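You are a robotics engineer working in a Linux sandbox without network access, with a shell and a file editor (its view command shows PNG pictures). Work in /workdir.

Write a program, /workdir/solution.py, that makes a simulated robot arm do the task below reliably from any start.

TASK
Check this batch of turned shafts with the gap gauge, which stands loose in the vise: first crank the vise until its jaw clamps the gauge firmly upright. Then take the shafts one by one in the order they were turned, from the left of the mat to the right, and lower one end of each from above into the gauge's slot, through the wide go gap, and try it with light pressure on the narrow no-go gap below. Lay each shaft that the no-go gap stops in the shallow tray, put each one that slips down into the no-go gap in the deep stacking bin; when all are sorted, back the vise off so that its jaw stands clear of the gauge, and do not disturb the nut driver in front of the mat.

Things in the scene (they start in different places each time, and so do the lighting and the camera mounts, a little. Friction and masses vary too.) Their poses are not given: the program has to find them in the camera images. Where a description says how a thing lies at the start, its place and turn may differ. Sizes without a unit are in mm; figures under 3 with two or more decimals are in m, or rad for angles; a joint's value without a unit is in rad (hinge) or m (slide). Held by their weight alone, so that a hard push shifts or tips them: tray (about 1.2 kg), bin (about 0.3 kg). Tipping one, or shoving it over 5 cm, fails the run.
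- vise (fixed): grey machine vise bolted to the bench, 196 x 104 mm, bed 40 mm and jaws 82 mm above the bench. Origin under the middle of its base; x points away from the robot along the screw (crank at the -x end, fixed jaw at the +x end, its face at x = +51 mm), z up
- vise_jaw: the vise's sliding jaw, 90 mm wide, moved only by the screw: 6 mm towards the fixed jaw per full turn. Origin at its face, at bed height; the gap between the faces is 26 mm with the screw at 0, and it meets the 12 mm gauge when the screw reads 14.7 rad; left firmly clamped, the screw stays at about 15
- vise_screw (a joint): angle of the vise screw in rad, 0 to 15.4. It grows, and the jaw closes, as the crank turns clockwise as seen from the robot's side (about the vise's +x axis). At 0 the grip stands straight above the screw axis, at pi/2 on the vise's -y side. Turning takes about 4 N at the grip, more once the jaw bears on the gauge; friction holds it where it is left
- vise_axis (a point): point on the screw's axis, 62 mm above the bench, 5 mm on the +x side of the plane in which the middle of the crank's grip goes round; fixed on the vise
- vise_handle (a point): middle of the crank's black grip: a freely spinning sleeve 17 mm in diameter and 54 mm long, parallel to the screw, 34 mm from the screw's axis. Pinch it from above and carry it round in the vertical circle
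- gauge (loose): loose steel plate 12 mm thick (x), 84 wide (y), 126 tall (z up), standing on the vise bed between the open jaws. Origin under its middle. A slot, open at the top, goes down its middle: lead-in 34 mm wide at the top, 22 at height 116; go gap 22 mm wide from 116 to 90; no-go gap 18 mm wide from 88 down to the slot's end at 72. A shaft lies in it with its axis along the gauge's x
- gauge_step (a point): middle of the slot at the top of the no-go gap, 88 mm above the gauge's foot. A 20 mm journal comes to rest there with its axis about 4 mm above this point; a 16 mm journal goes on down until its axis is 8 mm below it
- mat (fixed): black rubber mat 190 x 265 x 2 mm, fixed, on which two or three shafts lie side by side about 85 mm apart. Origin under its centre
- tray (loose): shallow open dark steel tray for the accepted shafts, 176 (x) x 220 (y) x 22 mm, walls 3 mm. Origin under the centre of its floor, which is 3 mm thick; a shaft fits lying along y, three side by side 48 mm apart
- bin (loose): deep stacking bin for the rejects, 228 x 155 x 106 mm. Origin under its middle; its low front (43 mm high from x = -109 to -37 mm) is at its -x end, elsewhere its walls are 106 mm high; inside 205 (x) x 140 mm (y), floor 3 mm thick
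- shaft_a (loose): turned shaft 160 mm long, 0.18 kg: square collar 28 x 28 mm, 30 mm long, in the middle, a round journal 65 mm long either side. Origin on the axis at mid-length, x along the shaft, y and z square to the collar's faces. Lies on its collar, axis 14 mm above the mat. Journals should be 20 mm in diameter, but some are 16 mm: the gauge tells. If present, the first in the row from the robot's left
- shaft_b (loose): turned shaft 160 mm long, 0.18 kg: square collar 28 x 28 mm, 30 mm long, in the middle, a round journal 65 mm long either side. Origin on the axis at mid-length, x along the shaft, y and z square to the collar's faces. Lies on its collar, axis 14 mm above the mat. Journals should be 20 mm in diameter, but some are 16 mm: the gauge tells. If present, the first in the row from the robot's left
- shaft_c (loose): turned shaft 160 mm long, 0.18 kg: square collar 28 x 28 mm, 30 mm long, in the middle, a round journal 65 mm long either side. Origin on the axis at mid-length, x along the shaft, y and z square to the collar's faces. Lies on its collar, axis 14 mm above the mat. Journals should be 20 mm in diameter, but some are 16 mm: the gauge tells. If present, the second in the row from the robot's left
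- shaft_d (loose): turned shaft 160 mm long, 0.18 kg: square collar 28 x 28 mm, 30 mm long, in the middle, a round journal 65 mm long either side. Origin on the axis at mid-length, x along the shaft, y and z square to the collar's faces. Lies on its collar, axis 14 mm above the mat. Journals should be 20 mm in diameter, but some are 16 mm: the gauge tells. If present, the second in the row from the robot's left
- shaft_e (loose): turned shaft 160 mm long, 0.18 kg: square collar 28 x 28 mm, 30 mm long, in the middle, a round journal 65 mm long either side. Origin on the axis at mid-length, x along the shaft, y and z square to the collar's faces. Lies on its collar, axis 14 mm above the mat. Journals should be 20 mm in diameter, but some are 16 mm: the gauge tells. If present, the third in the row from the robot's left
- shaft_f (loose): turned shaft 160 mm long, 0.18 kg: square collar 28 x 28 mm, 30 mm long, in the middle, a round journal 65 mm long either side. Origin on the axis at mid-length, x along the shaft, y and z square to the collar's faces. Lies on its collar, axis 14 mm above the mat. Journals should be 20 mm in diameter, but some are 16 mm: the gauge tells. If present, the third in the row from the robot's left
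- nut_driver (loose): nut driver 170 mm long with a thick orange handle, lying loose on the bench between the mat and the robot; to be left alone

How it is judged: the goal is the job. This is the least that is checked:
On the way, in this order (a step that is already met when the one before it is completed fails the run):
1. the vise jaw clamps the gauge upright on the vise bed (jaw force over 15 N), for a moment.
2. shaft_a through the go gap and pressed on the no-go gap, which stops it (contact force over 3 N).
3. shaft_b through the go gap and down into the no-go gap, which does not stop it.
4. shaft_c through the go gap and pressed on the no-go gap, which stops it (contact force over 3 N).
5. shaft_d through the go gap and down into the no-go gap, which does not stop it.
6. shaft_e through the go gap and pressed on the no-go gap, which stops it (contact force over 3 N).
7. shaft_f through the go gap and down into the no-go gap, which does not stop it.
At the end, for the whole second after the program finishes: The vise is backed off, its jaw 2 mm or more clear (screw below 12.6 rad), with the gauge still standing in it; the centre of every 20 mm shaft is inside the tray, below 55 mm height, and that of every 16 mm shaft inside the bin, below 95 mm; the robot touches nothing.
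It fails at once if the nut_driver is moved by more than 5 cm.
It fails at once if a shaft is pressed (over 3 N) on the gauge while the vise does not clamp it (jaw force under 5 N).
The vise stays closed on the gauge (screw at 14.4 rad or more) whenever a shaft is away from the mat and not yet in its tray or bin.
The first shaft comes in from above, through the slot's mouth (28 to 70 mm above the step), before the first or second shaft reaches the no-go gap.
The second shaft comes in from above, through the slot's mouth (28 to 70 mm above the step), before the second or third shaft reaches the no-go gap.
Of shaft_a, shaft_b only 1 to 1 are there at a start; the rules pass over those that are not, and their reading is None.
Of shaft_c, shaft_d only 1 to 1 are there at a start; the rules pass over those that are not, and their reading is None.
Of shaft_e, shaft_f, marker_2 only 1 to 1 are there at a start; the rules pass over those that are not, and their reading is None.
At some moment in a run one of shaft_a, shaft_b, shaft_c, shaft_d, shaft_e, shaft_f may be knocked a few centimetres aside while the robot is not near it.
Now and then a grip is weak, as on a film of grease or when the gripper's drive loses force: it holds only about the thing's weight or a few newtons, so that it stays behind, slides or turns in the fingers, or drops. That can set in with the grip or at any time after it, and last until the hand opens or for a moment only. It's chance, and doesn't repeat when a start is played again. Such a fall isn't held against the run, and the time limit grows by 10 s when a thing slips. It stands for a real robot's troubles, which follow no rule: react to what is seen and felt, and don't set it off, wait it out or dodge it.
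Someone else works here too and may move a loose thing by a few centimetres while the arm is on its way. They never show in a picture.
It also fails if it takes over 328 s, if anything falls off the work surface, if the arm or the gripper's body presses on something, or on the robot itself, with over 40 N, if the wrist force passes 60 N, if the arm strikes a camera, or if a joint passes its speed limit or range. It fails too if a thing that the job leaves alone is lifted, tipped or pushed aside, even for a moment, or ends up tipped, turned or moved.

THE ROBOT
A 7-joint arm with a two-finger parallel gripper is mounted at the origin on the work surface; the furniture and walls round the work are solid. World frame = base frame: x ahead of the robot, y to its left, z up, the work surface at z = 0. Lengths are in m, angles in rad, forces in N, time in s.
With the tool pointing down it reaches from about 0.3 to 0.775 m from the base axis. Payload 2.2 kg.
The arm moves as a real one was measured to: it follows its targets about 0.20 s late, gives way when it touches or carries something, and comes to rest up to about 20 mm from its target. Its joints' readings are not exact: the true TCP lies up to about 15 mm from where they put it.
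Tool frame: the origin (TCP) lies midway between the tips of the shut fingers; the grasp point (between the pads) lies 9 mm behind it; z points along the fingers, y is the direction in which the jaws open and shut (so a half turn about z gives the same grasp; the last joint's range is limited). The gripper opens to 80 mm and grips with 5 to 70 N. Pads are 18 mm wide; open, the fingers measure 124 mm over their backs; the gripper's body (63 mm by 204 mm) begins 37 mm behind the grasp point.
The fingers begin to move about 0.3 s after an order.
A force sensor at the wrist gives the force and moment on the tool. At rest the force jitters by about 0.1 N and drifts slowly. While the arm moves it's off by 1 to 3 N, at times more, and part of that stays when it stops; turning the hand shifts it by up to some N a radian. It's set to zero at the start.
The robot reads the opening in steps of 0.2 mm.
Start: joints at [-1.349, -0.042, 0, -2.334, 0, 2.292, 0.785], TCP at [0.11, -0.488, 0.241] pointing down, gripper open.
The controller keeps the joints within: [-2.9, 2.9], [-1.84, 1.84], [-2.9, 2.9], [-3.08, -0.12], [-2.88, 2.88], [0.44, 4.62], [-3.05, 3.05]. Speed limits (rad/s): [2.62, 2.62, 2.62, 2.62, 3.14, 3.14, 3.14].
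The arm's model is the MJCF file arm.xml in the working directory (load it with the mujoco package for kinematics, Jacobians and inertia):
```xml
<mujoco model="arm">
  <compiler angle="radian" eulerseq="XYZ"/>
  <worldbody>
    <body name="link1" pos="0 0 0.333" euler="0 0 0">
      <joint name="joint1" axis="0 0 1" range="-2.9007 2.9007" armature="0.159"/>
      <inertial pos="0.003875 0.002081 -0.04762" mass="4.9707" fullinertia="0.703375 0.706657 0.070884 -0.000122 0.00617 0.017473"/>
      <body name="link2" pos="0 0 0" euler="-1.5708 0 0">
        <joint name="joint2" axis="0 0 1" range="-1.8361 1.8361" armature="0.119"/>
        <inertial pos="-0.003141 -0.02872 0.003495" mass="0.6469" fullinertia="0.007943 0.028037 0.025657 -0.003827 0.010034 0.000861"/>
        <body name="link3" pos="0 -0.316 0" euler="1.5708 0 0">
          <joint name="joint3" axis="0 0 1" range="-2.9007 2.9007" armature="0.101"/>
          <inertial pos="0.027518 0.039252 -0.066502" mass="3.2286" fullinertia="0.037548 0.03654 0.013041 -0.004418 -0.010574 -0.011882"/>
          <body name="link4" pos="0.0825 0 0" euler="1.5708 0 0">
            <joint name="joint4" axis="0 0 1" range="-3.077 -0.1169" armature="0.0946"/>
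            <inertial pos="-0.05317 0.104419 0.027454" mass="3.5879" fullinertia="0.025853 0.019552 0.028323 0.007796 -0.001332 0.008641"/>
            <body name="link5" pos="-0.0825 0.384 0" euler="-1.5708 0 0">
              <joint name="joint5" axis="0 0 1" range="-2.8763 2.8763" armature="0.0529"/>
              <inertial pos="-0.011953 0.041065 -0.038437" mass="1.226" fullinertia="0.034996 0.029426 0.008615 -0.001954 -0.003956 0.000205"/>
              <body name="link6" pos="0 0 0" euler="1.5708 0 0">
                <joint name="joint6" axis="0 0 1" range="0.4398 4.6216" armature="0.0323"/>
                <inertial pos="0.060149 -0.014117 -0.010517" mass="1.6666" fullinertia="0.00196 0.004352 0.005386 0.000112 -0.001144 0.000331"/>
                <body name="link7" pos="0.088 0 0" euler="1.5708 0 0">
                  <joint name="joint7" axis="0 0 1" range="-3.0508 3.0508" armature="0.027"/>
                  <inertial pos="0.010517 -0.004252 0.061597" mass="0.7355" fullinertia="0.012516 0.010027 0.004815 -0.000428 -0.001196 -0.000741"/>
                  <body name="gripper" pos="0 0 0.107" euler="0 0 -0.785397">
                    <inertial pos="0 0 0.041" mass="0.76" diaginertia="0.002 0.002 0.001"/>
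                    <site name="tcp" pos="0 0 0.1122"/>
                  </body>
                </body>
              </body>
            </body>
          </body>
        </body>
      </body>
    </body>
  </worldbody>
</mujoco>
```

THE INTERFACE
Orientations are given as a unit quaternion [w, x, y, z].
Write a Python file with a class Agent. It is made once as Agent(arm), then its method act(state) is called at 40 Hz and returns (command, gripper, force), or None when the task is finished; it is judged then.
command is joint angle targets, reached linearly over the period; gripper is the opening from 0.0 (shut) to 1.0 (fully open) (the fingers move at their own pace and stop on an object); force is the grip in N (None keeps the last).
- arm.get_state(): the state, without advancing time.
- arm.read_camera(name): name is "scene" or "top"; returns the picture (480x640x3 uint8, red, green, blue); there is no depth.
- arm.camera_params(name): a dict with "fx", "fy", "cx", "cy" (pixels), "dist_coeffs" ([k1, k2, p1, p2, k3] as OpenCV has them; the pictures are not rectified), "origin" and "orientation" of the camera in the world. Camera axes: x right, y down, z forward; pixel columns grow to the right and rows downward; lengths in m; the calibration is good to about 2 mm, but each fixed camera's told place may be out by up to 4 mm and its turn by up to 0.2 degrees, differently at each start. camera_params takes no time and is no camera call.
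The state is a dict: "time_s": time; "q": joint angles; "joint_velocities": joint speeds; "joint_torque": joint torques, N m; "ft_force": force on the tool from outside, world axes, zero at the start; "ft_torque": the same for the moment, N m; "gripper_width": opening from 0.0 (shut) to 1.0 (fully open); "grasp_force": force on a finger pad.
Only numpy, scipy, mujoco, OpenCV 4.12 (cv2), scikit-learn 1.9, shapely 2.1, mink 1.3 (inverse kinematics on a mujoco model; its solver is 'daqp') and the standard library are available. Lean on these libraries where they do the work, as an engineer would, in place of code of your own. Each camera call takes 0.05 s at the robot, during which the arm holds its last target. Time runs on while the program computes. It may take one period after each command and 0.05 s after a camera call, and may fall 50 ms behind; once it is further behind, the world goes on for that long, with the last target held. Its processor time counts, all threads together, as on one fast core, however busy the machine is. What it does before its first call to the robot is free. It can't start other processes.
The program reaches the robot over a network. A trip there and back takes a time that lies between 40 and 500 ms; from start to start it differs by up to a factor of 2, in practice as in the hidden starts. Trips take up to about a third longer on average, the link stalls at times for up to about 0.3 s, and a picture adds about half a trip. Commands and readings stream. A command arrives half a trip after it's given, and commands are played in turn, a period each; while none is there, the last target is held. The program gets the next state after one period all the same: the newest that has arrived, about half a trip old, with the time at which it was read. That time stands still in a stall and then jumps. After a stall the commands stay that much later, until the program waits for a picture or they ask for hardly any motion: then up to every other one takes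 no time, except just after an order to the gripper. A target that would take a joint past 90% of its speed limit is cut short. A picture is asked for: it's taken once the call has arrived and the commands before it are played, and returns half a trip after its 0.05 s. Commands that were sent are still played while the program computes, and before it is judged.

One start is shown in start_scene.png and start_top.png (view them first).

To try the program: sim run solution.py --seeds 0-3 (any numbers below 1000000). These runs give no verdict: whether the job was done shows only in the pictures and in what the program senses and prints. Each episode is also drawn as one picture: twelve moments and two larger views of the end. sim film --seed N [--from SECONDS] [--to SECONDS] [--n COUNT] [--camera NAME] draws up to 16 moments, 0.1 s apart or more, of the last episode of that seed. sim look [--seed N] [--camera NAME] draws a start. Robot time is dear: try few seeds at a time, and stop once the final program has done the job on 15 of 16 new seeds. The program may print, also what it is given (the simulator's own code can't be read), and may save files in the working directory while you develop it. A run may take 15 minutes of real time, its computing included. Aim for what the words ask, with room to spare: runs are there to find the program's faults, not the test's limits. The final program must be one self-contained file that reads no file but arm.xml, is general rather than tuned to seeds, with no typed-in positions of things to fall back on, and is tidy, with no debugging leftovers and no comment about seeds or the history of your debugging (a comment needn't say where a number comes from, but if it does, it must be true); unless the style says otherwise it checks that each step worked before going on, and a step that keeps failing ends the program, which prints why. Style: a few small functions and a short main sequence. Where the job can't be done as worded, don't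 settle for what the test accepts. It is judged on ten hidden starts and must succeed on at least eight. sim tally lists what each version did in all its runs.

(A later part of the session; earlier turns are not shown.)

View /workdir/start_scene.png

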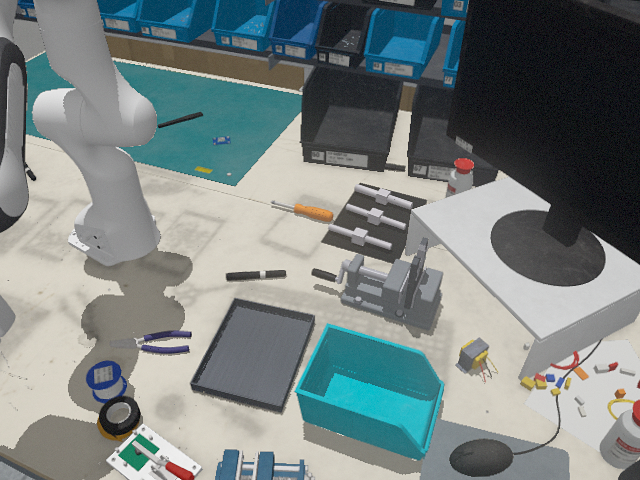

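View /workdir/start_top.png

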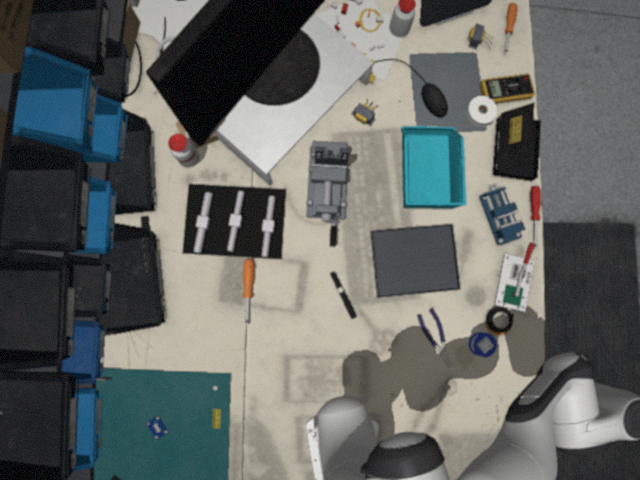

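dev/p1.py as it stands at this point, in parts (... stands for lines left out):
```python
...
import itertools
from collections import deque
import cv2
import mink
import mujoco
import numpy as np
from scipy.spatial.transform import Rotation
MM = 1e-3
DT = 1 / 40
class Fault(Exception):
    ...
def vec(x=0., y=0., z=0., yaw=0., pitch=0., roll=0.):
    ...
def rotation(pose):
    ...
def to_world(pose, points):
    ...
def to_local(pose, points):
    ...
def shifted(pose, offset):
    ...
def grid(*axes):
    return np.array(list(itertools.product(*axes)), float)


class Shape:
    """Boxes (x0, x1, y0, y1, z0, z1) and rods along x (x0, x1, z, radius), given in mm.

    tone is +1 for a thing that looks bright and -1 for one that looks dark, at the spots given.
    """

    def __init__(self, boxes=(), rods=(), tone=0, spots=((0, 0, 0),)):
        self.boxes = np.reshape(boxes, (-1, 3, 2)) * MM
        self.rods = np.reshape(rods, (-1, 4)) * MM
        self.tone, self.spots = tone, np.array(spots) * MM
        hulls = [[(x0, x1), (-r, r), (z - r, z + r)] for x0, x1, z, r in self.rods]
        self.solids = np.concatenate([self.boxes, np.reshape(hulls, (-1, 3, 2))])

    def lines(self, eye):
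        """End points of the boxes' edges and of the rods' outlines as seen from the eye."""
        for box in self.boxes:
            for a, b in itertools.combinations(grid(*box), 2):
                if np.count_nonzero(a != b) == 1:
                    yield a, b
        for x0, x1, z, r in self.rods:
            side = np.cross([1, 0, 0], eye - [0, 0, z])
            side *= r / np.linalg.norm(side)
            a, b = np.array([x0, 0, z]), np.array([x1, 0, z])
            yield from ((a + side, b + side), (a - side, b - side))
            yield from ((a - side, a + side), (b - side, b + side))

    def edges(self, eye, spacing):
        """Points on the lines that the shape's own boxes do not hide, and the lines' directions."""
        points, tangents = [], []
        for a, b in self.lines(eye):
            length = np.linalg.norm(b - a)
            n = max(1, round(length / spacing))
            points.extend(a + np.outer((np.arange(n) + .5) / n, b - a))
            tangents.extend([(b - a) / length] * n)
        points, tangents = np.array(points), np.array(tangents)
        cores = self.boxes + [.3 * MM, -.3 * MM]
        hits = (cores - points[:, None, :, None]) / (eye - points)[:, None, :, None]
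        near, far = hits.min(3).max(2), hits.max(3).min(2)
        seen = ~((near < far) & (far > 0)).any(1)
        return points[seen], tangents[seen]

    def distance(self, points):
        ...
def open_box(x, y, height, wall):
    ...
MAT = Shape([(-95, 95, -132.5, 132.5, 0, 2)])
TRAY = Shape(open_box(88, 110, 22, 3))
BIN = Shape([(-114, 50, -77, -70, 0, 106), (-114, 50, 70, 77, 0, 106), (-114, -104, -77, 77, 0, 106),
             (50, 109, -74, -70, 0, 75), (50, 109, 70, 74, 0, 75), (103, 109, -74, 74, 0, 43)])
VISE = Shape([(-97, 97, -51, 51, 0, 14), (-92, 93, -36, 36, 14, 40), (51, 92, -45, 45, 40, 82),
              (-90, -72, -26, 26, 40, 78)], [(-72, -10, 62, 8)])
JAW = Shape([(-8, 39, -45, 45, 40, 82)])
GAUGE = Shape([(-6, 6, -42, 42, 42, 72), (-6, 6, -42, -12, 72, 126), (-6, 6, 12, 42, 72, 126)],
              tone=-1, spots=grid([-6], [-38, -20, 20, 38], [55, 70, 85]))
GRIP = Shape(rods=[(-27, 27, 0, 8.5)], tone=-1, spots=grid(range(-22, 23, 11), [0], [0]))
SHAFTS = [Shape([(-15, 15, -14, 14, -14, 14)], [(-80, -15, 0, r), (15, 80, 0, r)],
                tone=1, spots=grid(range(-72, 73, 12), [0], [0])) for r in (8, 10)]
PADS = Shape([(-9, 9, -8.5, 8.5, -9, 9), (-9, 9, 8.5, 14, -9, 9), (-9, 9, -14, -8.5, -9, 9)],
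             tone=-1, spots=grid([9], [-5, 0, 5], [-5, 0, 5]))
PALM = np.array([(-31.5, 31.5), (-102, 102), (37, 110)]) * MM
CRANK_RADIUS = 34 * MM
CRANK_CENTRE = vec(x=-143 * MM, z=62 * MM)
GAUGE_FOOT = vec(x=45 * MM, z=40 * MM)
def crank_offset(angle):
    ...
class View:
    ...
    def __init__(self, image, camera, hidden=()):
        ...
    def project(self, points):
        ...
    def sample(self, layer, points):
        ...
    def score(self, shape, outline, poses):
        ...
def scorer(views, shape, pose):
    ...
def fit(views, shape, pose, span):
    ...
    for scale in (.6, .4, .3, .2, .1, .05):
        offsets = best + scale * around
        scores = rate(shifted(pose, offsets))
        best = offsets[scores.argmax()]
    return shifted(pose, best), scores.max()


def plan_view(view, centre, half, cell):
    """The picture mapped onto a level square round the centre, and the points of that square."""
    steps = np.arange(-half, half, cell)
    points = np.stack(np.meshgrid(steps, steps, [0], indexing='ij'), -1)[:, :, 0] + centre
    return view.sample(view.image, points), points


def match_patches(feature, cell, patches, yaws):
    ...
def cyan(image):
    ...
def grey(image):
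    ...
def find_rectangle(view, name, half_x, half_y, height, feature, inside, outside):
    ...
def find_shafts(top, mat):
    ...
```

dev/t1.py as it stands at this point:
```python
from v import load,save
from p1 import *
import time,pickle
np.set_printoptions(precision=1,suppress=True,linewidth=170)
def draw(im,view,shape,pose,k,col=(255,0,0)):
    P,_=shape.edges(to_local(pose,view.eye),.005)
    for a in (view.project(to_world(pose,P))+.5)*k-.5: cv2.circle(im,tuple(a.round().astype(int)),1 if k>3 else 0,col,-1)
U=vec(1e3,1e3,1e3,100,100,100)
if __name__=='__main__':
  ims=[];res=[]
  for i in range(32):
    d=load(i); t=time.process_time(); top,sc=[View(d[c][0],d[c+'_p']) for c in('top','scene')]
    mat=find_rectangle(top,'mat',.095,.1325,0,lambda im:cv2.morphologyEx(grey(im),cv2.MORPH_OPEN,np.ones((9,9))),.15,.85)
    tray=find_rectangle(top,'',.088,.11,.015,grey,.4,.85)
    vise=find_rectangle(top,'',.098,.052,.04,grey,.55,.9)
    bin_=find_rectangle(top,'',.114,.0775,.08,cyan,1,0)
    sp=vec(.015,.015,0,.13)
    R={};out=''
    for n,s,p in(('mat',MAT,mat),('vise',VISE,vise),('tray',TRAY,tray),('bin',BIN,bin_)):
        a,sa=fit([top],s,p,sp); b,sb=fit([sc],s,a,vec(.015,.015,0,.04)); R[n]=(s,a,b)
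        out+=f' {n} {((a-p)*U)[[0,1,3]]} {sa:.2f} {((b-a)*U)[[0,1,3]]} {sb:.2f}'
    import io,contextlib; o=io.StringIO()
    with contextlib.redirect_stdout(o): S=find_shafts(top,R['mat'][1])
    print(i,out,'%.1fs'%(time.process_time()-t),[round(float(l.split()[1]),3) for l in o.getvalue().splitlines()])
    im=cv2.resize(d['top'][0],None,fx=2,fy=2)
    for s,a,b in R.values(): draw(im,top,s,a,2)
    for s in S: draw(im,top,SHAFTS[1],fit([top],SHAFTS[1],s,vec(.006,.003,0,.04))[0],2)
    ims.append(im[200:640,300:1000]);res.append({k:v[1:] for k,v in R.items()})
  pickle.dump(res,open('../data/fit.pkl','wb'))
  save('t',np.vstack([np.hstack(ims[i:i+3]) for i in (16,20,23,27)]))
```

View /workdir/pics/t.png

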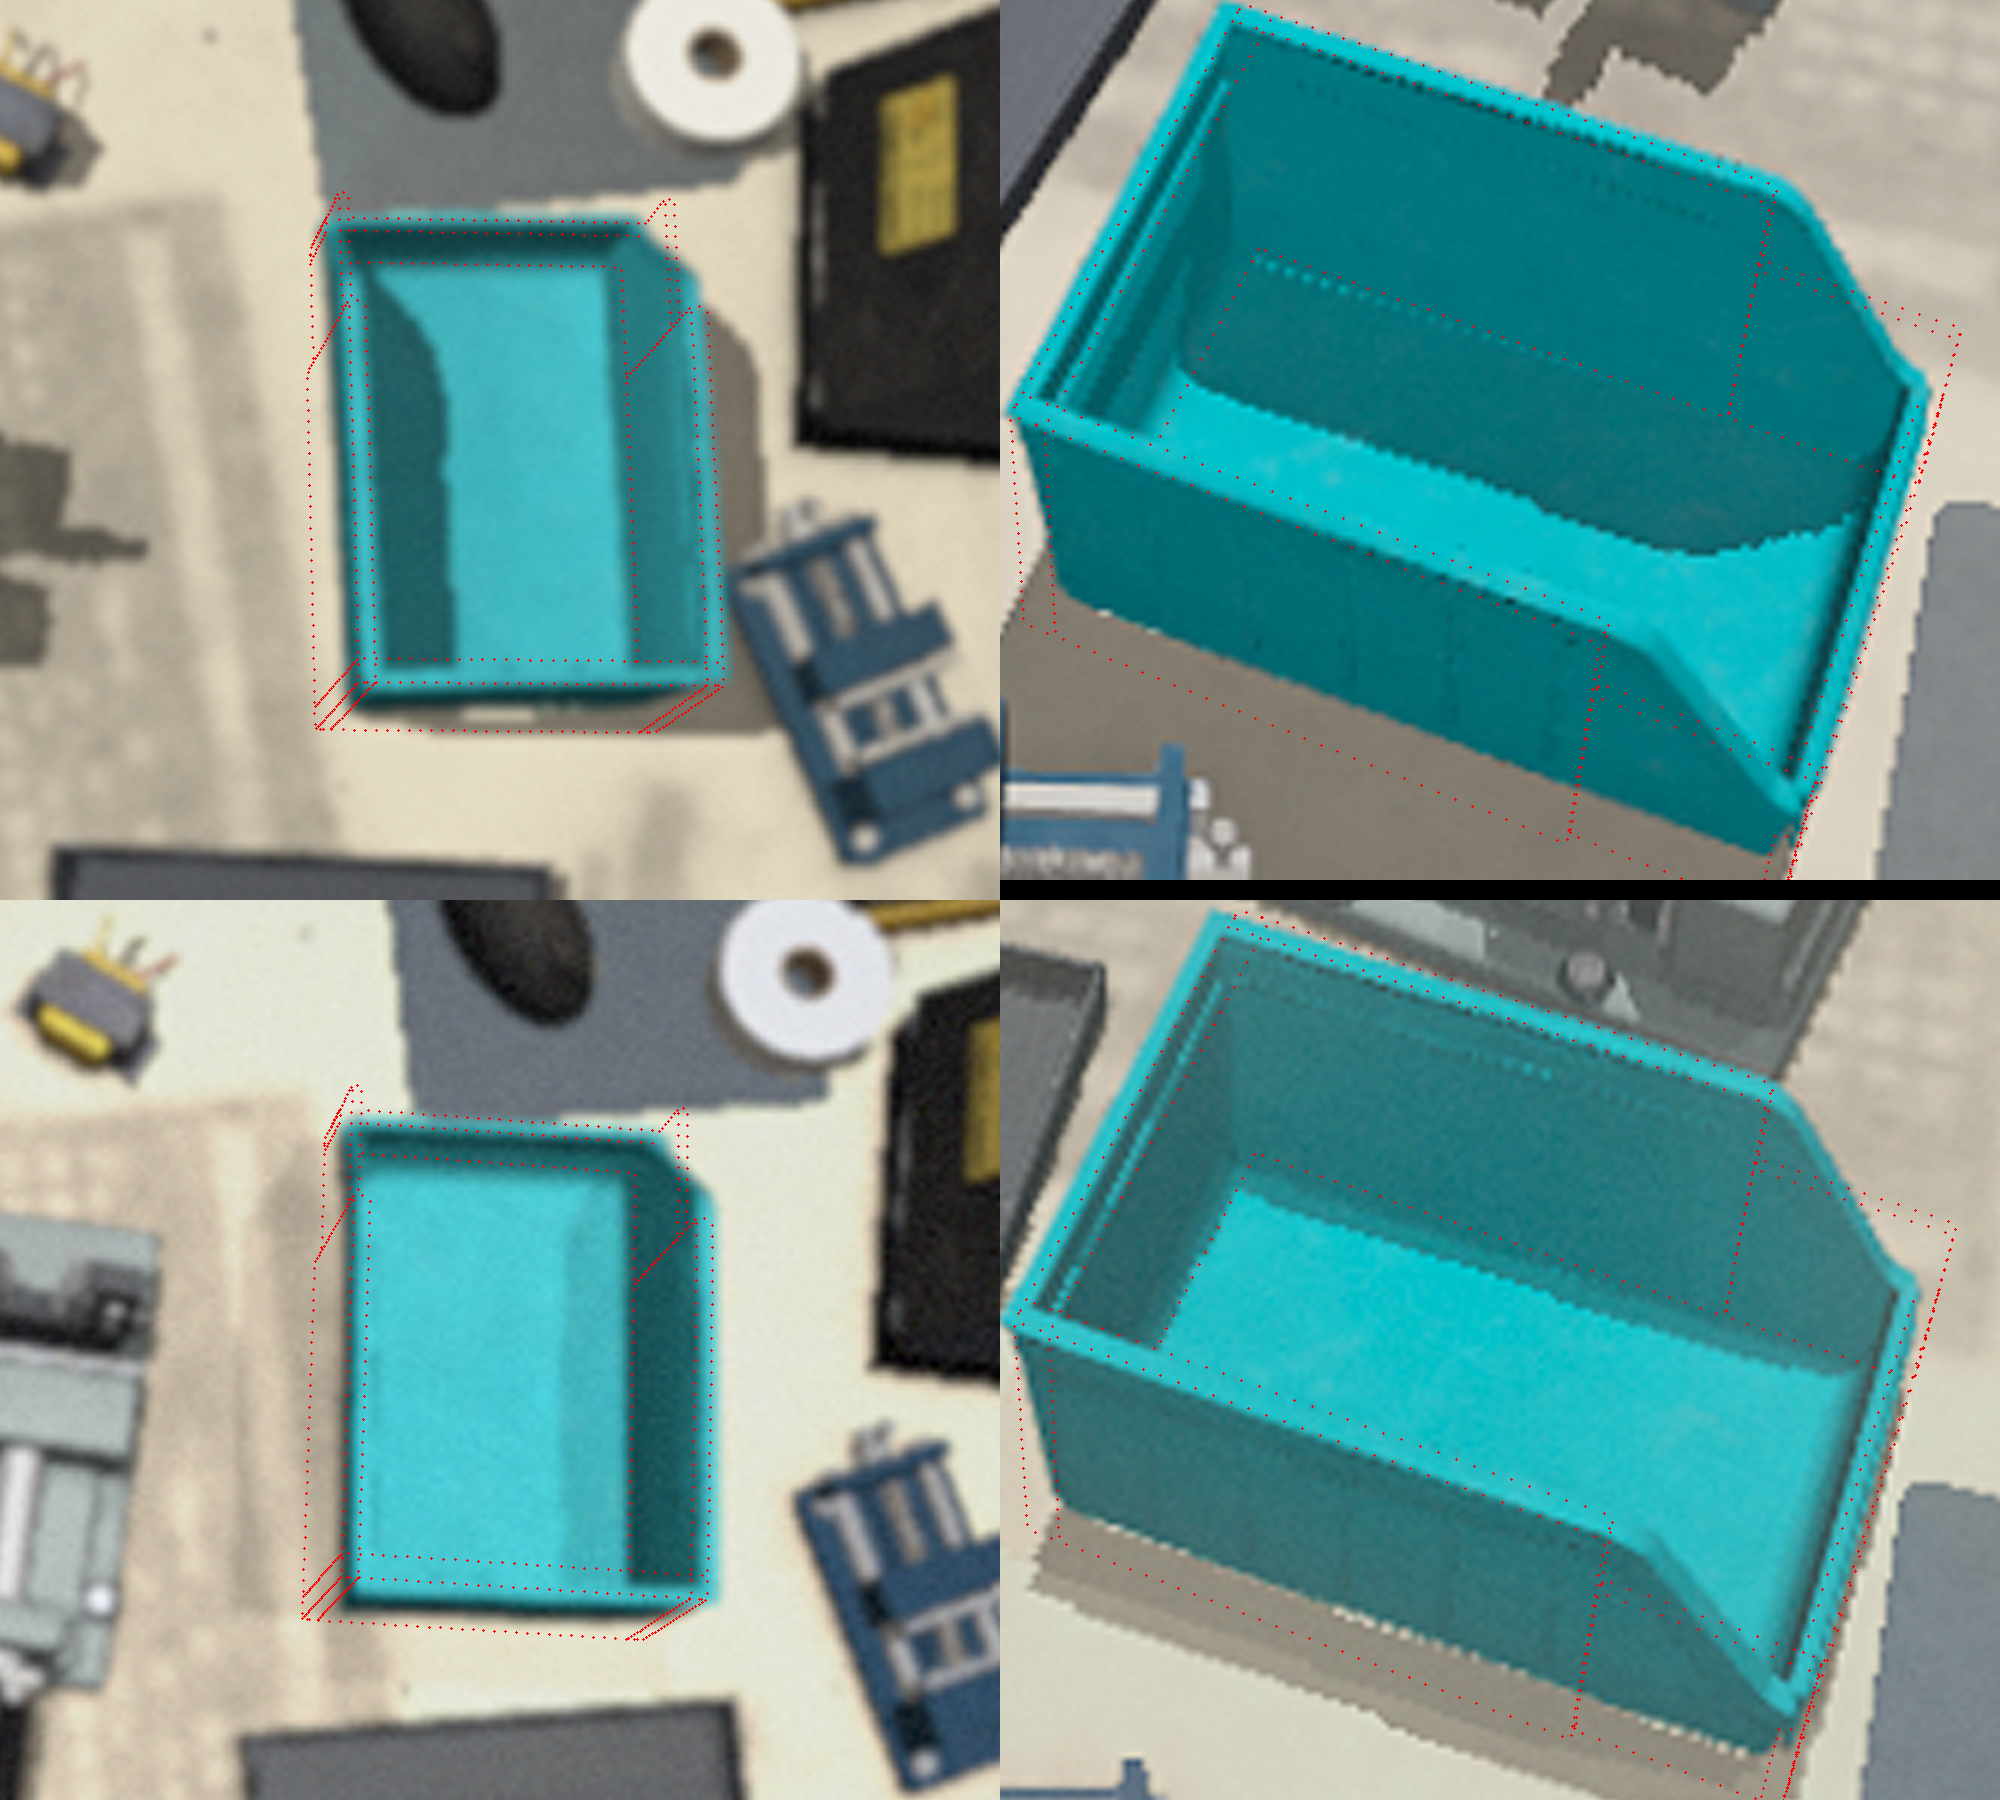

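```bash
cd /workdir/dev; python - <<'E'
s=open('p1.py').read()
s=s.replace('''    tone is +1 for a thing that looks bright and -1 for one that looks dark, at the spots given.
''','''    rim is a closed line that, if given, stands in pictures for the edges of the boxes.
    tone is +1 for a thing that looks bright at the given spots and -1 for one that looks dark.
''')
s=s.replace("rods=(), tone=0","rods=(), rim=(), tone=0")
s=s.replace("        self.tone, self.spots","        self.rim = np.reshape(rim, (-1, 3)) * MM\n        self.tone, self.spots")
s=s.replace('''        for box in self.boxes:
            for a, b''','''        yield from zip(self.rim, np.roll(self.rim, 1, 0))
        for box in [] if len(self.rim) else self.boxes:
            for a, b''')
s=s.replace("seen = ~((near < far) & (far > 0)).any(1)","seen = ~((near < far) & (far > 0)).any(1) | bool(len(self.rim))")
i=s.index("BIN = ");j=s.index("VISE = ")
s=s[:i]+'''BIN = Shape(open_box(114, 77.5, 106, 8),
            rim=[(-114, -77, 106), (66, -77, 106), (114, -74, 55), (114, 74, 55), (66, 77, 106), (-114, 77, 106)])
'''+s[j:]
i=s.index("def plan_view")
s=s[:i]+'''def candidates(view, feature, patches, centre, reach, cell, yaws):
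    """Level poses within reach of the centre where the picture looks like the patches, best first.

    A patch is (x0, x1, y0, y1, value) in mm; the first one sets the pattern's size and background.
    Yields each pose with its correlation.
    """
    n = int(np.hypot(*np.abs(patches[0][:4]).reshape(2, 2).max(1)) * MM / cell)
    steps = np.arange(-reach - n * cell, reach + n * cell, cell)
    points = np.stack(np.meshgrid(steps, steps, [0], indexing='ij'), -1)[:, :, 0] + centre
    plan = feature(view.sample(view.image, points))
    u, v = np.mgrid[-n:n + 1, -n:n + 1] * cell / MM
    matches = []
    for yaw in yaws:
        x, y = u * np.cos(yaw) + v * np.sin(yaw), v * np.cos(yaw) - u * np.sin(yaw)
        pattern = np.full(u.shape, np.nan, np.float32)
        for x0, x1, y0, y1, value in patches:
            pattern[(x0 < x) & (x < x1) & (y0 < y) & (y < y1)] = value
        used = np.isfinite(pattern).astype(np.float32) / np.isfinite(pattern).sum()
        pattern = np.nan_to_num((pattern - np.nanmean(pattern)) / np.nanstd(pattern)) * used
        variance = cv2.filter2D(plan ** 2, -1, used) - cv2.filter2D(plan, -1, used) ** 2
        matches.append(cv2.filter2D(plan, -1, pattern) / np.sqrt(variance + .005))
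    yaw, match = yaws[np.argmax(matches, 0)], np.max(matches, 0)
    match[np.linalg.norm(points - centre, axis=-1) > reach] = 0
    while match.max() > 0:
        at = np.unravel_index(match.argmax(), match.shape)
        yield vec(*points[at], yaw[at]), match[at]
        match[np.linalg.norm(points - points[at], axis=-1) < 25 * MM] = 0


def grey(image):
    return np.minimum(image.mean(-1), 1)


def white(image):
    return np.minimum(image.min(-1), .7)


def black(image):
    return cv2.dilate(np.clip(3 * (.5 - grey(image)), 0, 1), np.ones((9, 9)))


def cyan(image):
    return np.clip(2.5 * (image[..., 1:].min(-1) - image[..., 0]) / (image[..., 1] + .1), 0, 1)


# For the rough search from above: shape, height of the pattern, picture feature, patches.
PATTERNS = {
    'mat': (MAT, 0, black, [(-125, 125, -162, 162, 0), (-111, 111, -148, 148, 1)]),
    'tray': (TRAY, 15 * MM, grey, [(-102, 102, -124, 124, 1), (-88, 88, -110, 110, 0)]),
    'bin': (BIN, 80 * MM, cyan, [(-128, 128, -91, 91, 0), (-114, 114, -77, 77, 1)]),
    'vise': (VISE, 60 * MM, grey, [(-115, 115, -65, 65, .9), (-100, 98, -50, 50, .55),
                                   (38, 72, -42, 42, .15), (-70, -8, -8, 8, .8)]),
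}


def find_thing(top, name):
    """Search the space in front of the robot for one of the large things."""
    shape, height, feature, patches = PATTERNS[name]
    rough = candidates(top, feature, patches, [.45, 0, height], .45, 4 * MM, np.arange(-.78, .79, .06))
    fits = [fit([top], shape, pose * [1, 1, 0, 1, 1, 1], vec(12 * MM, 12 * MM, yaw=.1)) + (m,)
            for pose, m in itertools.islice(rough, 3)]
    print(name, np.round([f[1:] for f in fits], 2).tolist(), end=' ')
    return max(fits, key=lambda f: f[1])[0]


def find_shafts(top, mat):
    """The bright bars on the mat, from the robot's left to its right."""
    patches = [(-84, 84, -22, 22, 0), (-80, 80, -9, 9, 1), (-15, 15, -14, 14, 1)]
    rough = candidates(top, white, patches, mat[:3] + [0, 0, 16 * MM], .15, 2 * MM,
                       mat[3] + np.arange(-.6, .61, .06))
    shafts = []
    for pose, match in itertools.islice(rough, 12):
        if all(abs(to_local(other, pose[:3])[1]) > 20 * MM for other in shafts):
            print(round(float(match), 2), end=' ')
            if match < .6: break
            shafts.append(pose)
    return sorted(shafts, key=lambda shaft: -to_local(mat, shaft[:3])[1])
'''
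open('p1.py','w').write(s)
s=open('t1.py').read()
i=s.index("    mat=find");j=s.index("    im=cv2.res")
s=s[:i]+'''    R={};out='';print(i,end=' ')
    for n in PATTERNS:
        s=PATTERNS[n][0]; a=find_thing(top,n); b,sb=fit([sc],s,a,vec(.018,.018,0,.04)); R[n]=(s,a,b)
        out+=f' {n} {((b-a)*U)[[0,1,3]]} {sb:.2f}'
    S=find_shafts(top,R['mat'][1])
    print('\\n      ',out,'%.1fs'%(time.process_time()-t))
'''+s[j:]
open('t1.py','w').write(s)
E
OMP_NUM_THREADS=1 python t1.py
```

```text
0 mat [[0.5600000023841858, 0.8999999761581421], [0.3199999928474426, 0.6200000047683716], [0.3100000023841858, 0.550000011920929]] tray [[0.4099999964237213, 0.8500000238418579], [0.25999999046325684, 0.6200000047683716], [0.28999999165534973, 0.6000000238418579]] bin [[0.4099999964237213, 0.7799999713897705], [0.23000000417232513, 0.5199999809265137], [0.4099999964237213, 0.5]] vise [[0.20999999344348907, 0.5799999833106995], [0.28999999165534973, 0.5699999928474426], [0.14000000059604645, 0.5299999713897705]] 0.84 0.84 0.45 
        mat [-6.2  2.   1.2] 0.58 tray [-4.   0.7  0.2] 0.42 bin [ 4.9  0.2 -2. ] 0.42 vise [ 2.8 13.2  1.6] 0.22 2.0s
1 mat [[0.550000011920929, 0.8899999856948853], [0.2800000011920929, 0.6000000238418579], [0.3400000035762787, 0.5600000023841858]] tray [[0.4099999964237213, 0.8500000238418579], [0.36000001430511475, 0.6000000238418579], [0.23999999463558197, 0.6000000238418579]] bin [[0.4399999976158142, 0.8399999737739563], [0.3799999952316284, 0.550000011920929], [0.2800000011920929, 0.5400000214576721]] vise [[0.23000000417232513, 0.699999988079071], [0.12999999523162842, 0.5400000214576721], [0.11999999731779099, 0.5299999713897705]] 0.85 0.83 0.45 
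        mat [ 1.9 -0.8  1.6] 0.39 tray [ 1.7 -1.2 -0.8] 0.44 bin [11.7 -2.4 -1.4] 0.42 vise [-0.2 -1.   1.8] 0.23 2.0s
2 mat [[0.550000011920929, 0.9300000071525574], [0.30000001192092896, 0.6200000047683716], [0.23999999463558197, 0.5400000214576721]] tray [[0.4300000071525574, 0.8600000143051147], [0.3400000035762787, 0.6100000143051147], [0.20999999344348907, 0.6100000143051147]] bin [[0.41999998688697815, 0.8399999737739563], [0.3700000047683716, 0.5699999928474426], [0.25999999046325684, 0.550000011920929]] vise [[0.20999999344348907, 0.6299999952316284], [0.25, 0.5400000214576721], [0.12999999523162842, 0.5299999713897705]] 0.84 0.78 0.44 
        mat [-10.9   7.2  -4.4] 0.36 tray [-6.5  2.1  0.2] 0.34 bin [8.6 2.8 0. ] 0.36 vise [-1.4  8.   3.8] 0.19 2.0s
3 mat [[0.550000011920929, 0.9300000071525574], [0.3700000047683716, 0.5799999833106995], [0.3199999928474426, 0.5799999833106995]] tray [[0.4099999964237213, 0.8299999833106995], [0.25, 0.5799999833106995], [0.3499999940395355, 0.5600000023841858]] bin [[0.4000000059604645, 0.7799999713897705], [0.14000000059604645, 0.5299999713897705], [0.3799999952316284, 0.5099999904632568]] vise [[0.20999999344348907, 0.7400000095367432], [0.07000000029802322, 0.5299999713897705], [0.05000000074505806, 0.5299999713897705]] 0.86 0.85 0.81 0.45 
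        mat [ 4.3 -5.5  0.6] 0.56 tray [ 7.2 -8.5 -0.4] 0.39 bin [12.9 -7.9 -1.2] 0.38 vise [ 7.  -4.8 -0.2] 0.28 1.9s
4 mat [[0.5600000023841858, 0.9100000262260437], [0.2800000011920929, 0.6299999952316284], [0.4300000071525574, 0.5299999713897705]] tray [[0.44999998807907104, 0.8700000047683716], [0.3700000047683716, 0.6100000143051147], [0.18000000715255737, 0.6100000143051147]] bin [[0.4300000071525574, 0.8299999833106995], [0.3499999940395355, 0.5600000023841858], [0.27000001072883606, 0.5400000214576721]] vise [[0.2199999988079071, 0.6399999856948853], [0.05999999865889549, 0.5299999713897705], [0.25, 0.5299999713897705]] 0.87 0.85 0.46 
        mat [-3.  -0.3  0.6] 0.41 tray [ 1.7 -5.3  0.8] 0.41 bin [12.5 -9.8  1.8] 0.41 vise [ 4.9 -2.4  3. ] 0.17 1.9s
5 mat [[0.5400000214576721, 0.8399999737739563], [0.2800000011920929, 0.550000011920929], [0.44999998807907104, 0.47999998927116394]] tray [[0.3799999952316284, 0.8399999737739563], [0.3100000023841858, 0.6200000047683716], [0.2199999988079071, 0.5899999737739563]] bin [[0.4000000059604645, 0.8500000238418579], [0.3199999928474426, 0.5899999737739563], [0.3700000047683716, 0.5299999713897705]] vise [[0.2199999988079071, 0.75], [0.10000000149011612, 0.5600000023841858], [0.05000000074505806, 0.5400000214576721]] 0.86 0.8 0.44 
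        mat [-1.5  2.4 -2. ] 0.29 tray [ 1.   0.4 -0.8] 0.39 bin [ 9.1  0.8 -1. ] 0.39 vise [0.6 3.5 0.2] 0.28 1.8s
6 mat [[0.5600000023841858, 0.8899999856948853], [0.2800000011920929, 0.5899999737739563], [0.3700000047683716, 0.5299999713897705]] tray [[0.44999998807907104, 0.8500000238418579], [0.3100000023841858, 0.6299999952316284], [0.25, 0.5899999737739563]] bin [[0.4399999976158142, 0.8100000023841858], [0.4399999976158142, 0.5799999833106995], [0.2199999988079071, 0.5199999809265137]] vise [[0.27000001072883606, 0.6899999976158142], [0.25, 0.5400000214576721], [0.07000000029802322, 0.5299999713897705]] 0.86 0.85 0.84 0.45 
        mat [-0.1 -1.5 -0.2] 0.42 tray [ 3.3 -5.8  0. ] 0.45 bin [13.9 -2.1  0.4] 0.43 vise [ 3.9 -2.8 -0.8] 0.29 1.8s
7 mat [[0.5600000023841858, 0.9200000166893005], [0.3100000023841858, 0.6100000143051147], [0.3799999952316284, 0.6100000143051147]] tray [[0.4300000071525574, 0.8500000238418579], [0.27000001072883606, 0.6200000047683716], [0.25, 0.5799999833106995]] bin [[0.4399999976158142, 0.800000011920929], [0.20999999344348907, 0.5400000214576721], [0.3199999928474426, 0.5199999809265137]] vise [[0.25, 0.5699999928474426], [0.07999999821186066, 0.5400000214576721], [0.10999999940395355, 0.5099999904632568]] 0.82 0.82 0.82 
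        mat [-2.7 -0.3  0. ] 0.56 tray [-2.8 -1.7 -0.6] 0.40 bin [ 7.  -1.4 -0.6] 0.41 vise [ 0.6 -2.2 -0.2] 0.20 1.8s
8 mat [[0.550000011920929, 0.8799999952316284], [0.28999999165534973, 0.6100000143051147], [0.3199999928474426, 0.5199999809265137]] tray [[0.3400000035762787, 0.75], [0.3499999940395355, 0.5799999833106995], [0.20999999344348907, 0.47999998927116394]] bin [[0.41999998688697815, 0.7900000214576721], [0.23000000417232513, 0.5400000214576721], [0.4099999964237213, 0.5099999904632568]] vise [[0.2199999988079071, 0.5899999737739563], [0.15000000596046448, 0.5799999833106995], [0.03999999910593033, 0.5600000023841858]] 0.85 0.82 0.45 
        mat [ 0.5 -0.6  0.2] 0.60 tray [16.7  2.1 -1.4] 0.30 bin [10.5 -3.5 -2.2] 0.41 vise [ 3.5 -2.7 -1.2] 0.17 1.8s
9 mat [[0.5400000214576721, 0.8899999856948853], [0.28999999165534973, 0.6100000143051147], [0.38999998569488525, 0.6000000238418579]] tray [[0.4099999964237213, 0.800000011920929], [0.30000001192092896, 0.6100000143051147], [0.23999999463558197, 0.6000000238418579]] bin [[0.41999998688697815, 0.7900000214576721], [0.1599999964237213, 0.5299999713897705], [0.23999999463558197, 0.5199999809265137]] vise [[0.20999999344348907, 0.6899999976158142], [0.25, 0.5699999928474426], [0.07999999821186066, 0.5199999809265137]] 0.83 0.83 0.78 0.44 
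        mat [0.3 4.8 0.8] 0.46 tray [1.  0.1 0. ] 0.35 bin [10.6  0.7 -1.2] 0.37 vise [5.2 6.6 1.6] 0.13 1.8s
10 mat [[0.5600000023841858, 0.9100000262260437], [0.30000001192092896, 0.6000000238418579], [0.4000000059604645, 0.550000011920929]] tray [[0.44999998807907104, 0.8999999761581421], [0.25999999046325684, 0.6000000238418579], [0.25, 0.5899999737739563]] bin [[0.46000000834465027, 0.8500000238418579], [0.4000000059604645, 0.5799999833106995], [0.27000001072883606, 0.550000011920929]] vise [[0.25999999046325684, 0.7400000095367432], [0.14000000059604645, 0.5400000214576721], [0.07999999821186066, 0.5199999809265137]] 0.86 0.81 0.8 0.45 
        mat [ 4.6 -2.1 -1.2] 0.46 tray [ 6.1 -3.3  0.2] 0.41 bin [16.2 -1.6 -0.6] 0.39 vise [3.9 0.2 0.8] 0.24 1.7s
11 mat [[0.5600000023841858, 0.9100000262260437], [0.3100000023841858, 0.6000000238418579], [0.28999999165534973, 0.6000000238418579]] tray [[0.38999998569488525, 0.7799999713897705], [0.36000001430511475, 0.5799999833106995], [0.1599999964237213, 0.5199999809265137]] bin [[0.41999998688697815, 0.8199999928474426], [0.3100000023841858, 0.5600000023841858], [0.38999998569488525, 0.5199999809265137]] vise [[0.25999999046325684, 0.6899999976158142], [0.11999999731779099, 0.5299999713897705], [0.25, 0.5299999713897705]] 0.86 0.83 0.45 
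        mat [-8.5  4.3  0. ] 0.59 tray [-4.4 -0.5  0.4] 0.40 bin [ 1.1  1.5 -1.6] 0.44 vise [-3.4  3.2  1.4] 0.20 1.8s
12 mat [[0.550000011920929, 0.8999999761581421], [0.28999999165534973, 0.6000000238418579], [0.3700000047683716, 0.5299999713897705]] tray [[0.41999998688697815, 0.8399999737739563], [0.23999999463558197, 0.6200000047683716], [0.33000001311302185, 0.5899999737739563]] bin [[0.41999998688697815, 0.8100000023841858], [0.4099999964237213, 0.5400000214576721], [0.12999999523162842, 0.5299999713897705]] vise [[0.07999999821186066, 0.550000011920929], [0.05000000074505806, 0.5199999809265137], [0.12999999523162842, 0.5199999809265137]] 0.81 0.79 0.45 
        mat [ 0.7 -8.  -0.2] 0.41 tray [ 3.7 -8.  -0.6] 0.44 bin [11.  -5.3  0. ] 0.41 vise [-0.5 -0.4 -4.6] 0.02 1.8s
13 mat [[0.5400000214576721, 0.9100000262260437], [0.28999999165534973, 0.6100000143051147], [0.2800000011920929, 0.6000000238418579]] tray [[0.38999998569488525, 0.8299999833106995], [0.33000001311302185, 0.6200000047683716], [0.20999999344348907, 0.6000000238418579]] bin [[0.4000000059604645, 0.7900000214576721], [0.12999999523162842, 0.5299999713897705], [0.23000000417232513, 0.5099999904632568]] vise [[0.20999999344348907, 0.6499999761581421], [0.15000000596046448, 0.5299999713897705], [0.1599999964237213, 0.5299999713897705]] 0.79 0.78 0.43 
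        mat [-3.   1.1  0.8] 0.49 tray [-1.6 -0.2  0. ] 0.42 bin [ 3.6  0.5 -1.2] 0.42 vise [-0.6 -2.8 -3.2] 0.28 1.8s
14 mat [[0.550000011920929, 0.9300000071525574], [0.3199999928474426, 0.6100000143051147], [0.33000001311302185, 0.5699999928474426]] tray [[0.3799999952316284, 0.7699999809265137], [0.3499999940395355, 0.6600000262260437], [0.20999999344348907, 0.5]] bin [[0.4399999976158142, 0.8399999737739563], [0.27000001072883606, 0.5600000023841858], [0.25, 0.550000011920929]] vise [[0.23999999463558197, 0.7400000095367432], [0.17000000178813934, 0.5799999833106995], [0.05999999865889549, 0.550000011920929]] 0.86 0.8 0.45 
        mat [ 0.5 -1.7  0.6] 0.52 tray [ 0.4 -5.2 -1. ] 0.27 bin [ 8.8 -4.1 -0.6] 0.34 vise [ 3.3 -4.9 -3. ] 0.15 1.8s
15 mat [[0.5299999713897705, 0.8500000238418579], [0.27000001072883606, 0.5799999833106995], [0.20000000298023224, 0.5]] tray [[0.38999998569488525, 0.8199999928474426], [0.27000001072883606, 0.6100000143051147], [0.3199999928474426, 0.5799999833106995]] bin [[0.4099999964237213, 0.800000011920929], [0.4099999964237213, 0.550000011920929], [0.4099999964237213, 0.5199999809265137]] vise [[0.20999999344348907, 0.6299999952316284], [0.03999999910593033, 0.5199999809265137], [0.05000000074505806, 0.5099999904632568]] 0.85 0.83 0.83 0.44 
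        mat [ 1.4 -2.3 -0.4] 0.51 tray [ 2.9 -5.5 -0.4] 0.43 bin [  0.3 -12.2   0.2] 0.42 vise [ 1.6 -4.9  1.4] 0.33 1.8s
16 mat [[0.5299999713897705, 0.8299999833106995], [0.3400000035762787, 0.6000000238418579], [0.36000001430511475, 0.5299999713897705]] tray [[0.4000000059604645, 0.8600000143051147], [0.23000000417232513, 0.6100000143051147], [0.23999999463558197, 0.6000000238418579]] bin [[0.38999998569488525, 0.8399999737739563], [0.3400000035762787, 0.5899999737739563], [0.3400000035762787, 0.5600000023841858]] vise [[0.23999999463558197, 0.6600000262260437], [0.07000000029802322, 0.5199999809265137], [0.10000000149011612, 0.5099999904632568]] 0.86 0.83 0.82 0.48 
        mat [-0.3  2.9 -1.4] 0.33 tray [ 5.4 -3.2  0. ] 0.39 bin [12.1 -2.5 -1.2] 0.41 vise [4.  4.7 1.4] 0.27 1.8s
17 mat [[0.5600000023841858, 0.8999999761581421], [0.30000001192092896, 0.5899999737739563], [0.38999998569488525, 0.550000011920929]] tray [[0.4300000071525574, 0.8500000238418579], [0.27000001072883606, 0.6000000238418579], [0.3100000023841858, 0.550000011920929]] bin [[0.44999998807907104, 0.7900000214576721], [0.15000000596046448, 0.5199999809265137], [0.4099999964237213, 0.5]] vise [[0.23000000417232513, 0.5799999833106995], [0.25999999046325684, 0.550000011920929], [0.029999999329447746, 0.5199999809265137]] 0.86 0.83 0.82 0.45 
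        mat [4.3 5.6 0.4] 0.45 tray [ 7.1  4.  -0.4] 0.44 bin [12.4  3.9 -1.4] 0.42 vise [5.8 2.2 2. ] 0.17 1.8s
18 mat [[0.550000011920929, 0.9100000262260437], [0.28999999165534973, 0.6200000047683716], [0.36000001430511475, 0.5799999833106995]] tray [[0.4399999976158142, 0.8799999952316284], [0.23999999463558197, 0.6299999952316284], [0.25999999046325684, 0.5799999833106995]] bin [[0.44999998807907104, 0.8299999833106995], [0.25999999046325684, 0.550000011920929], [0.3100000023841858, 0.550000011920929]] vise [[0.18000000715255737, 0.6700000166893005], [0.20000000298023224, 0.5400000214576721], [0.07000000029802322, 0.5299999713897705]] 0.86 0.85 0.84 0.45 
        mat [ 2.7 -6.1  0. ] 0.56 tray [ 2.7 -9.  -0.6] 0.40 bin [ 14.2 -10.   -0.8] 0.38 vise [  8.  -12.3   8.2] 0.16 1.8s
19 mat [[0.5299999713897705, 0.8899999856948853], [0.2800000011920929, 0.5899999737739563], [0.25, 0.5899999737739563]] tray [[0.4399999976158142, 0.8500000238418579], [0.25, 0.6100000143051147], [0.33000001311302185, 0.5899999737739563]] bin [[0.46000000834465027, 0.7799999713897705], [0.15000000596046448, 0.5199999809265137], [0.4399999976158142, 0.5]] vise [[0.2199999988079071, 0.6899999976158142], [0.14000000059604645, 0.5400000214576721], [0.07999999821186066, 0.5199999809265137]] 0.83 0.8 0.43 
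        mat [-6.7 -7.7  0.4] 0.58 tray [-6.8 -9.9 -0.4] 0.41 bin [ 1.1 -8.8 -1.2] 0.40 vise [ -1.9 -11.2  -1.6] 0.25 1.9s
20 mat [[0.5600000023841858, 0.9200000166893005], [0.30000001192092896, 0.6200000047683716], [0.38999998569488525, 0.5699999928474426]] tray [[0.25999999046325684, 0.6700000166893005], [0.25, 0.6000000238418579], [0.10000000149011612, 0.4699999988079071]] bin [[0.38999998569488525, 0.7900000214576721], [0.36000001430511475, 0.5400000214576721], [0.23000000417232513, 0.5099999904632568]] vise [[0.07000000029802322, 0.550000011920929], [0.05999999865889549, 0.5199999809265137], [0.07000000029802322, 0.5099999904632568]] 0.85 0.8 0.77 
        mat [ 0.4  2.6 -0.6] 0.48 tray [-3.   6.1  2.8] 0.29 bin [ 8.1  1.5 -1.8] 0.33 vise [20.3 11.3 -0.8] 0.06 1.8s
21 mat [[0.5299999713897705, 0.8799999952316284], [0.28999999165534973, 0.5799999833106995], [0.23999999463558197, 0.5299999713897705]] tray [[0.4000000059604645, 0.7799999713897705], [0.3400000035762787, 0.6399999856948853], [0.33000001311302185, 0.550000011920929]] bin [[0.41999998688697815, 0.8299999833106995], [0.3499999940395355, 0.550000011920929], [0.25999999046325684, 0.5299999713897705]] vise [[0.18000000715255737, 0.5699999928474426], [0.05000000074505806, 0.5299999713897705], [0.12999999523162842, 0.5099999904632568]] 0.84 0.83 0.83 0.44 
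        mat [-7.2  2.4 -0.6] 0.47 tray [-3.9 -3.6  0.4] 0.40 bin [ 4.1 -0.7 -0.4] 0.41 vise [-4.1 -3.   1.2] 0.26 2.0s
22 mat [[0.5699999928474426, 0.9399999976158142], [0.2800000011920929, 0.6100000143051147], [0.3700000047683716, 0.5899999737739563]] tray [[0.4300000071525574, 0.8399999737739563], [0.25999999046325684, 0.6200000047683716], [0.28999999165534973, 0.6000000238418579]] bin [[0.4699999988079071, 0.8199999928474426], [0.2800000011920929, 0.5600000023841858], [0.15000000596046448, 0.5199999809265137]] vise [[0.25, 0.6499999761581421], [0.23000000417232513, 0.5699999928474426], [0.019999999552965164, 0.5199999809265137]] 0.87 0.84 0.82 0.45 
        mat [-4.4  1.1 -0.2] 0.46 tray [-0.4 -0.2  0.4] 0.40 bin [ 7.7 -4.1  0.2] 0.38 vise [-0.5 -1.6  0. ] 0.23 1.9s
23 mat [[0.5400000214576721, 0.9300000071525574], [0.3400000035762787, 0.5799999833106995], [0.3700000047683716, 0.5799999833106995]] tray [[0.30000001192092896, 0.7699999809265137], [0.25, 0.5600000023841858], [0.14000000059604645, 0.5600000023841858]] bin [[0.4000000059604645, 0.8299999833106995], [0.20999999344348907, 0.5600000023841858], [0.1599999964237213, 0.5199999809265137]] vise [[0.20999999344348907, 0.6499999761581421], [0.029999999329447746, 0.550000011920929], [0.10999999940395355, 0.5199999809265137]] 0.82 0.81 0.8 0.44 
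        mat [-2.9  4.8  0.8] 0.53 tray [-1.3  1.4  0.4] 0.31 bin [ 7.7  1.7 -0.4] 0.39 vise [-0.   0.3  0.8] 0.22 1.8s
24 mat [[0.550000011920929, 0.8600000143051147], [0.3100000023841858, 0.6200000047683716], [0.3799999952316284, 0.5099999904632568]] tray [[0.41999998688697815, 0.8299999833106995], [0.23000000417232513, 0.6000000238418579], [0.23999999463558197, 0.5699999928474426]] bin [[0.4300000071525574, 0.800000011920929], [0.3700000047683716, 0.5299999713897705], [0.2199999988079071, 0.5099999904632568]] vise [[0.20999999344348907, 0.7300000190734863], [0.009999999776482582, 0.550000011920929], [0.05999999865889549, 0.5199999809265137]] 0.85 0.84 0.84 0.46 
        mat [-0.5 -2.1  0. ] 0.53 tray [ 2.8 -4.1  0.2] 0.44 bin [10.9 -8.5  1.2] 0.38 vise [ 3.5 -3.3  0. ] 0.27 1.8s
25 mat [[0.5099999904632568, 0.8999999761581421], [0.3199999928474426, 0.5899999737739563], [0.27000001072883606, 0.5799999833106995]] tray [[0.2800000011920929, 0.7400000095367432], [0.2199999988079071, 0.5600000023841858], [0.11999999731779099, 0.5199999809265137]] bin [[0.38999998569488525, 0.8199999928474426], [0.20999999344348907, 0.5600000023841858], [0.2800000011920929, 0.5299999713897705]] vise [[0.20999999344348907, 0.7300000190734863], [0.019999999552965164, 0.5899999737739563], [0.09000000357627869, 0.5699999928474426]] 0.84 0.83 0.83 
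        mat [ 3.3 -1.7 -1.4] 0.57 tray [ 0.4 -3.7 -0.6] 0.28 bin [ 11.2 -10.6   0. ] 0.43 vise [ 4.5 -4.5 -0.4] 0.21 1.8s
26 mat [[0.5600000023841858, 0.8799999952316284], [0.28999999165534973, 0.5799999833106995], [0.2199999988079071, 0.5099999904632568]] tray [[0.41999998688697815, 0.8600000143051147], [0.25, 0.5799999833106995], [0.18000000715255737, 0.5299999713897705]] bin [[0.4399999976158142, 0.8299999833106995], [0.33000001311302185, 0.550000011920929], [0.25999999046325684, 0.5199999809265137]] vise [[0.27000001072883606, 0.6299999952316284], [0.27000001072883606, 0.550000011920929], [0.05999999865889549, 0.550000011920929]] 0.86 0.86 0.81 
        mat [  2.7 -12.4   0.2] 0.40 tray [  6.4 -10.8  -0.2] 0.44 bin [ 12.  -10.8  -1.2] 0.42 vise [-21.4 -11.2   1.4] 0.13 1.8s
27 mat [[0.5600000023841858, 0.8100000023841858], [0.3199999928474426, 0.5799999833106995], [0.3199999928474426, 0.550000011920929]] tray [[0.4000000059604645, 0.800000011920929], [0.30000001192092896, 0.6200000047683716], [0.3199999928474426, 0.6100000143051147]] bin [[0.4300000071525574, 0.8199999928474426], [0.3700000047683716, 0.5299999713897705], [0.28999999165534973, 0.5299999713897705]] vise [[0.23999999463558197, 0.6100000143051147], [0.12999999523162842, 0.550000011920929], [0.07999999821186066, 0.5199999809265137]] 0.83 0.8 0.58 
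        mat [ 0.4  2.2 -0.2] 0.50 tray [ 1.1  1.3 -0.8] 0.41 bin [ 0.6  0.3 -1.6] 0.39 vise [3.2 0.7 1. ] 0.29 1.8s
28 mat [[0.5400000214576721, 0.8399999737739563], [0.25999999046325684, 0.6000000238418579], [0.30000001192092896, 0.5199999809265137]] tray [[0.4000000059604645, 0.7799999713897705], [0.3700000047683716, 0.6700000166893005], [0.33000001311302185, 0.6000000238418579]] bin [[0.4399999976158142, 0.7599999904632568], [0.2199999988079071, 0.5199999809265137], [0.4099999964237213, 0.5]] vise [[0.10000000149011612, 0.6100000143051147], [0.20999999344348907, 0.6100000143051147], [0.14000000059604645, 0.6100000143051147]] 0.82 0.82 0.51 
        mat [8.  3.5 0.2] 0.55 tray [6.9 3.3 0. ] 0.38 bin [14.8  1.1 -1.4] 0.36 vise [11.5  0.8 -3. ] 0.26 1.9s
29 mat [[0.5400000214576721, 0.8799999952316284], [0.2800000011920929, 0.6000000238418579], [0.36000001430511475, 0.5299999713897705]] tray [[0.4399999976158142, 0.8500000238418579], [0.25999999046325684, 0.6200000047683716], [0.3499999940395355, 0.6200000047683716]] bin [[0.44999998807907104, 0.800000011920929], [0.41999998688697815, 0.5699999928474426], [0.25, 0.5199999809265137]] vise [[0.2199999988079071, 0.7099999785423279], [0.14000000059604645, 0.5400000214576721], [0.2199999988079071, 0.5199999809265137]] 0.84 0.78 0.45 
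        mat [ 7.6 -4.7 -0.8] 0.58 tray [ 5.7 -7.6 -1. ] 0.41 bin [15.6 -8.9 -1.2] 0.40 vise [ 6.3 -7.3 -1.8] 0.23 2.0s
30 mat [[0.550000011920929, 0.8700000047683716], [0.28999999165534973, 0.6200000047683716], [0.36000001430511475, 0.5299999713897705]] tray [[0.4000000059604645, 0.7799999713897705], [0.3499999940395355, 0.5199999809265137], [0.23000000417232513, 0.5099999904632568]] bin [[0.41999998688697815, 0.8199999928474426], [0.3499999940395355, 0.550000011920929], [0.14000000059604645, 0.5299999713897705]] vise [[0.25, 0.6299999952316284], [0.23999999463558197, 0.5400000214576721], [0.11999999731779099, 0.5099999904632568]] 0.85 0.83 0.81 
        mat [-2.3 -1.  -0.4] 0.52 tray [ 0.1 -4.2 -0.6] 0.36 bin [ 8.1 -3.5 -1. ] 0.39 vise [ 1.9 -3.4 -0.2] 0.26 1.9s
31 mat [[0.5600000023841858, 0.9300000071525574], [0.36000001430511475, 0.6100000143051147], [0.38999998569488525, 0.5600000023841858]] tray [[0.41999998688697815, 0.75], [0.2800000011920929, 0.5600000023841858], [0.3400000035762787, 0.5400000214576721]] bin [[0.4399999976158142, 0.800000011920929], [0.4099999964237213, 0.5400000214576721], [0.1599999964237213, 0.5199999809265137]] vise [[0.07999999821186066, 0.5400000214576721], [0.23999999463558197, 0.5199999809265137], [0.10000000149011612, 0.5099999904632568]] 0.84 0.83 0.81 0.45 
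        mat [-8.5 -0.6  1. ] 0.51 tray [-3.7 -4.6 -0.6] 0.35 bin [ 3.7 -3.  -1. ] 0.41 vise [-4.1 -3.6  1.8] 0.26 2.0s
```

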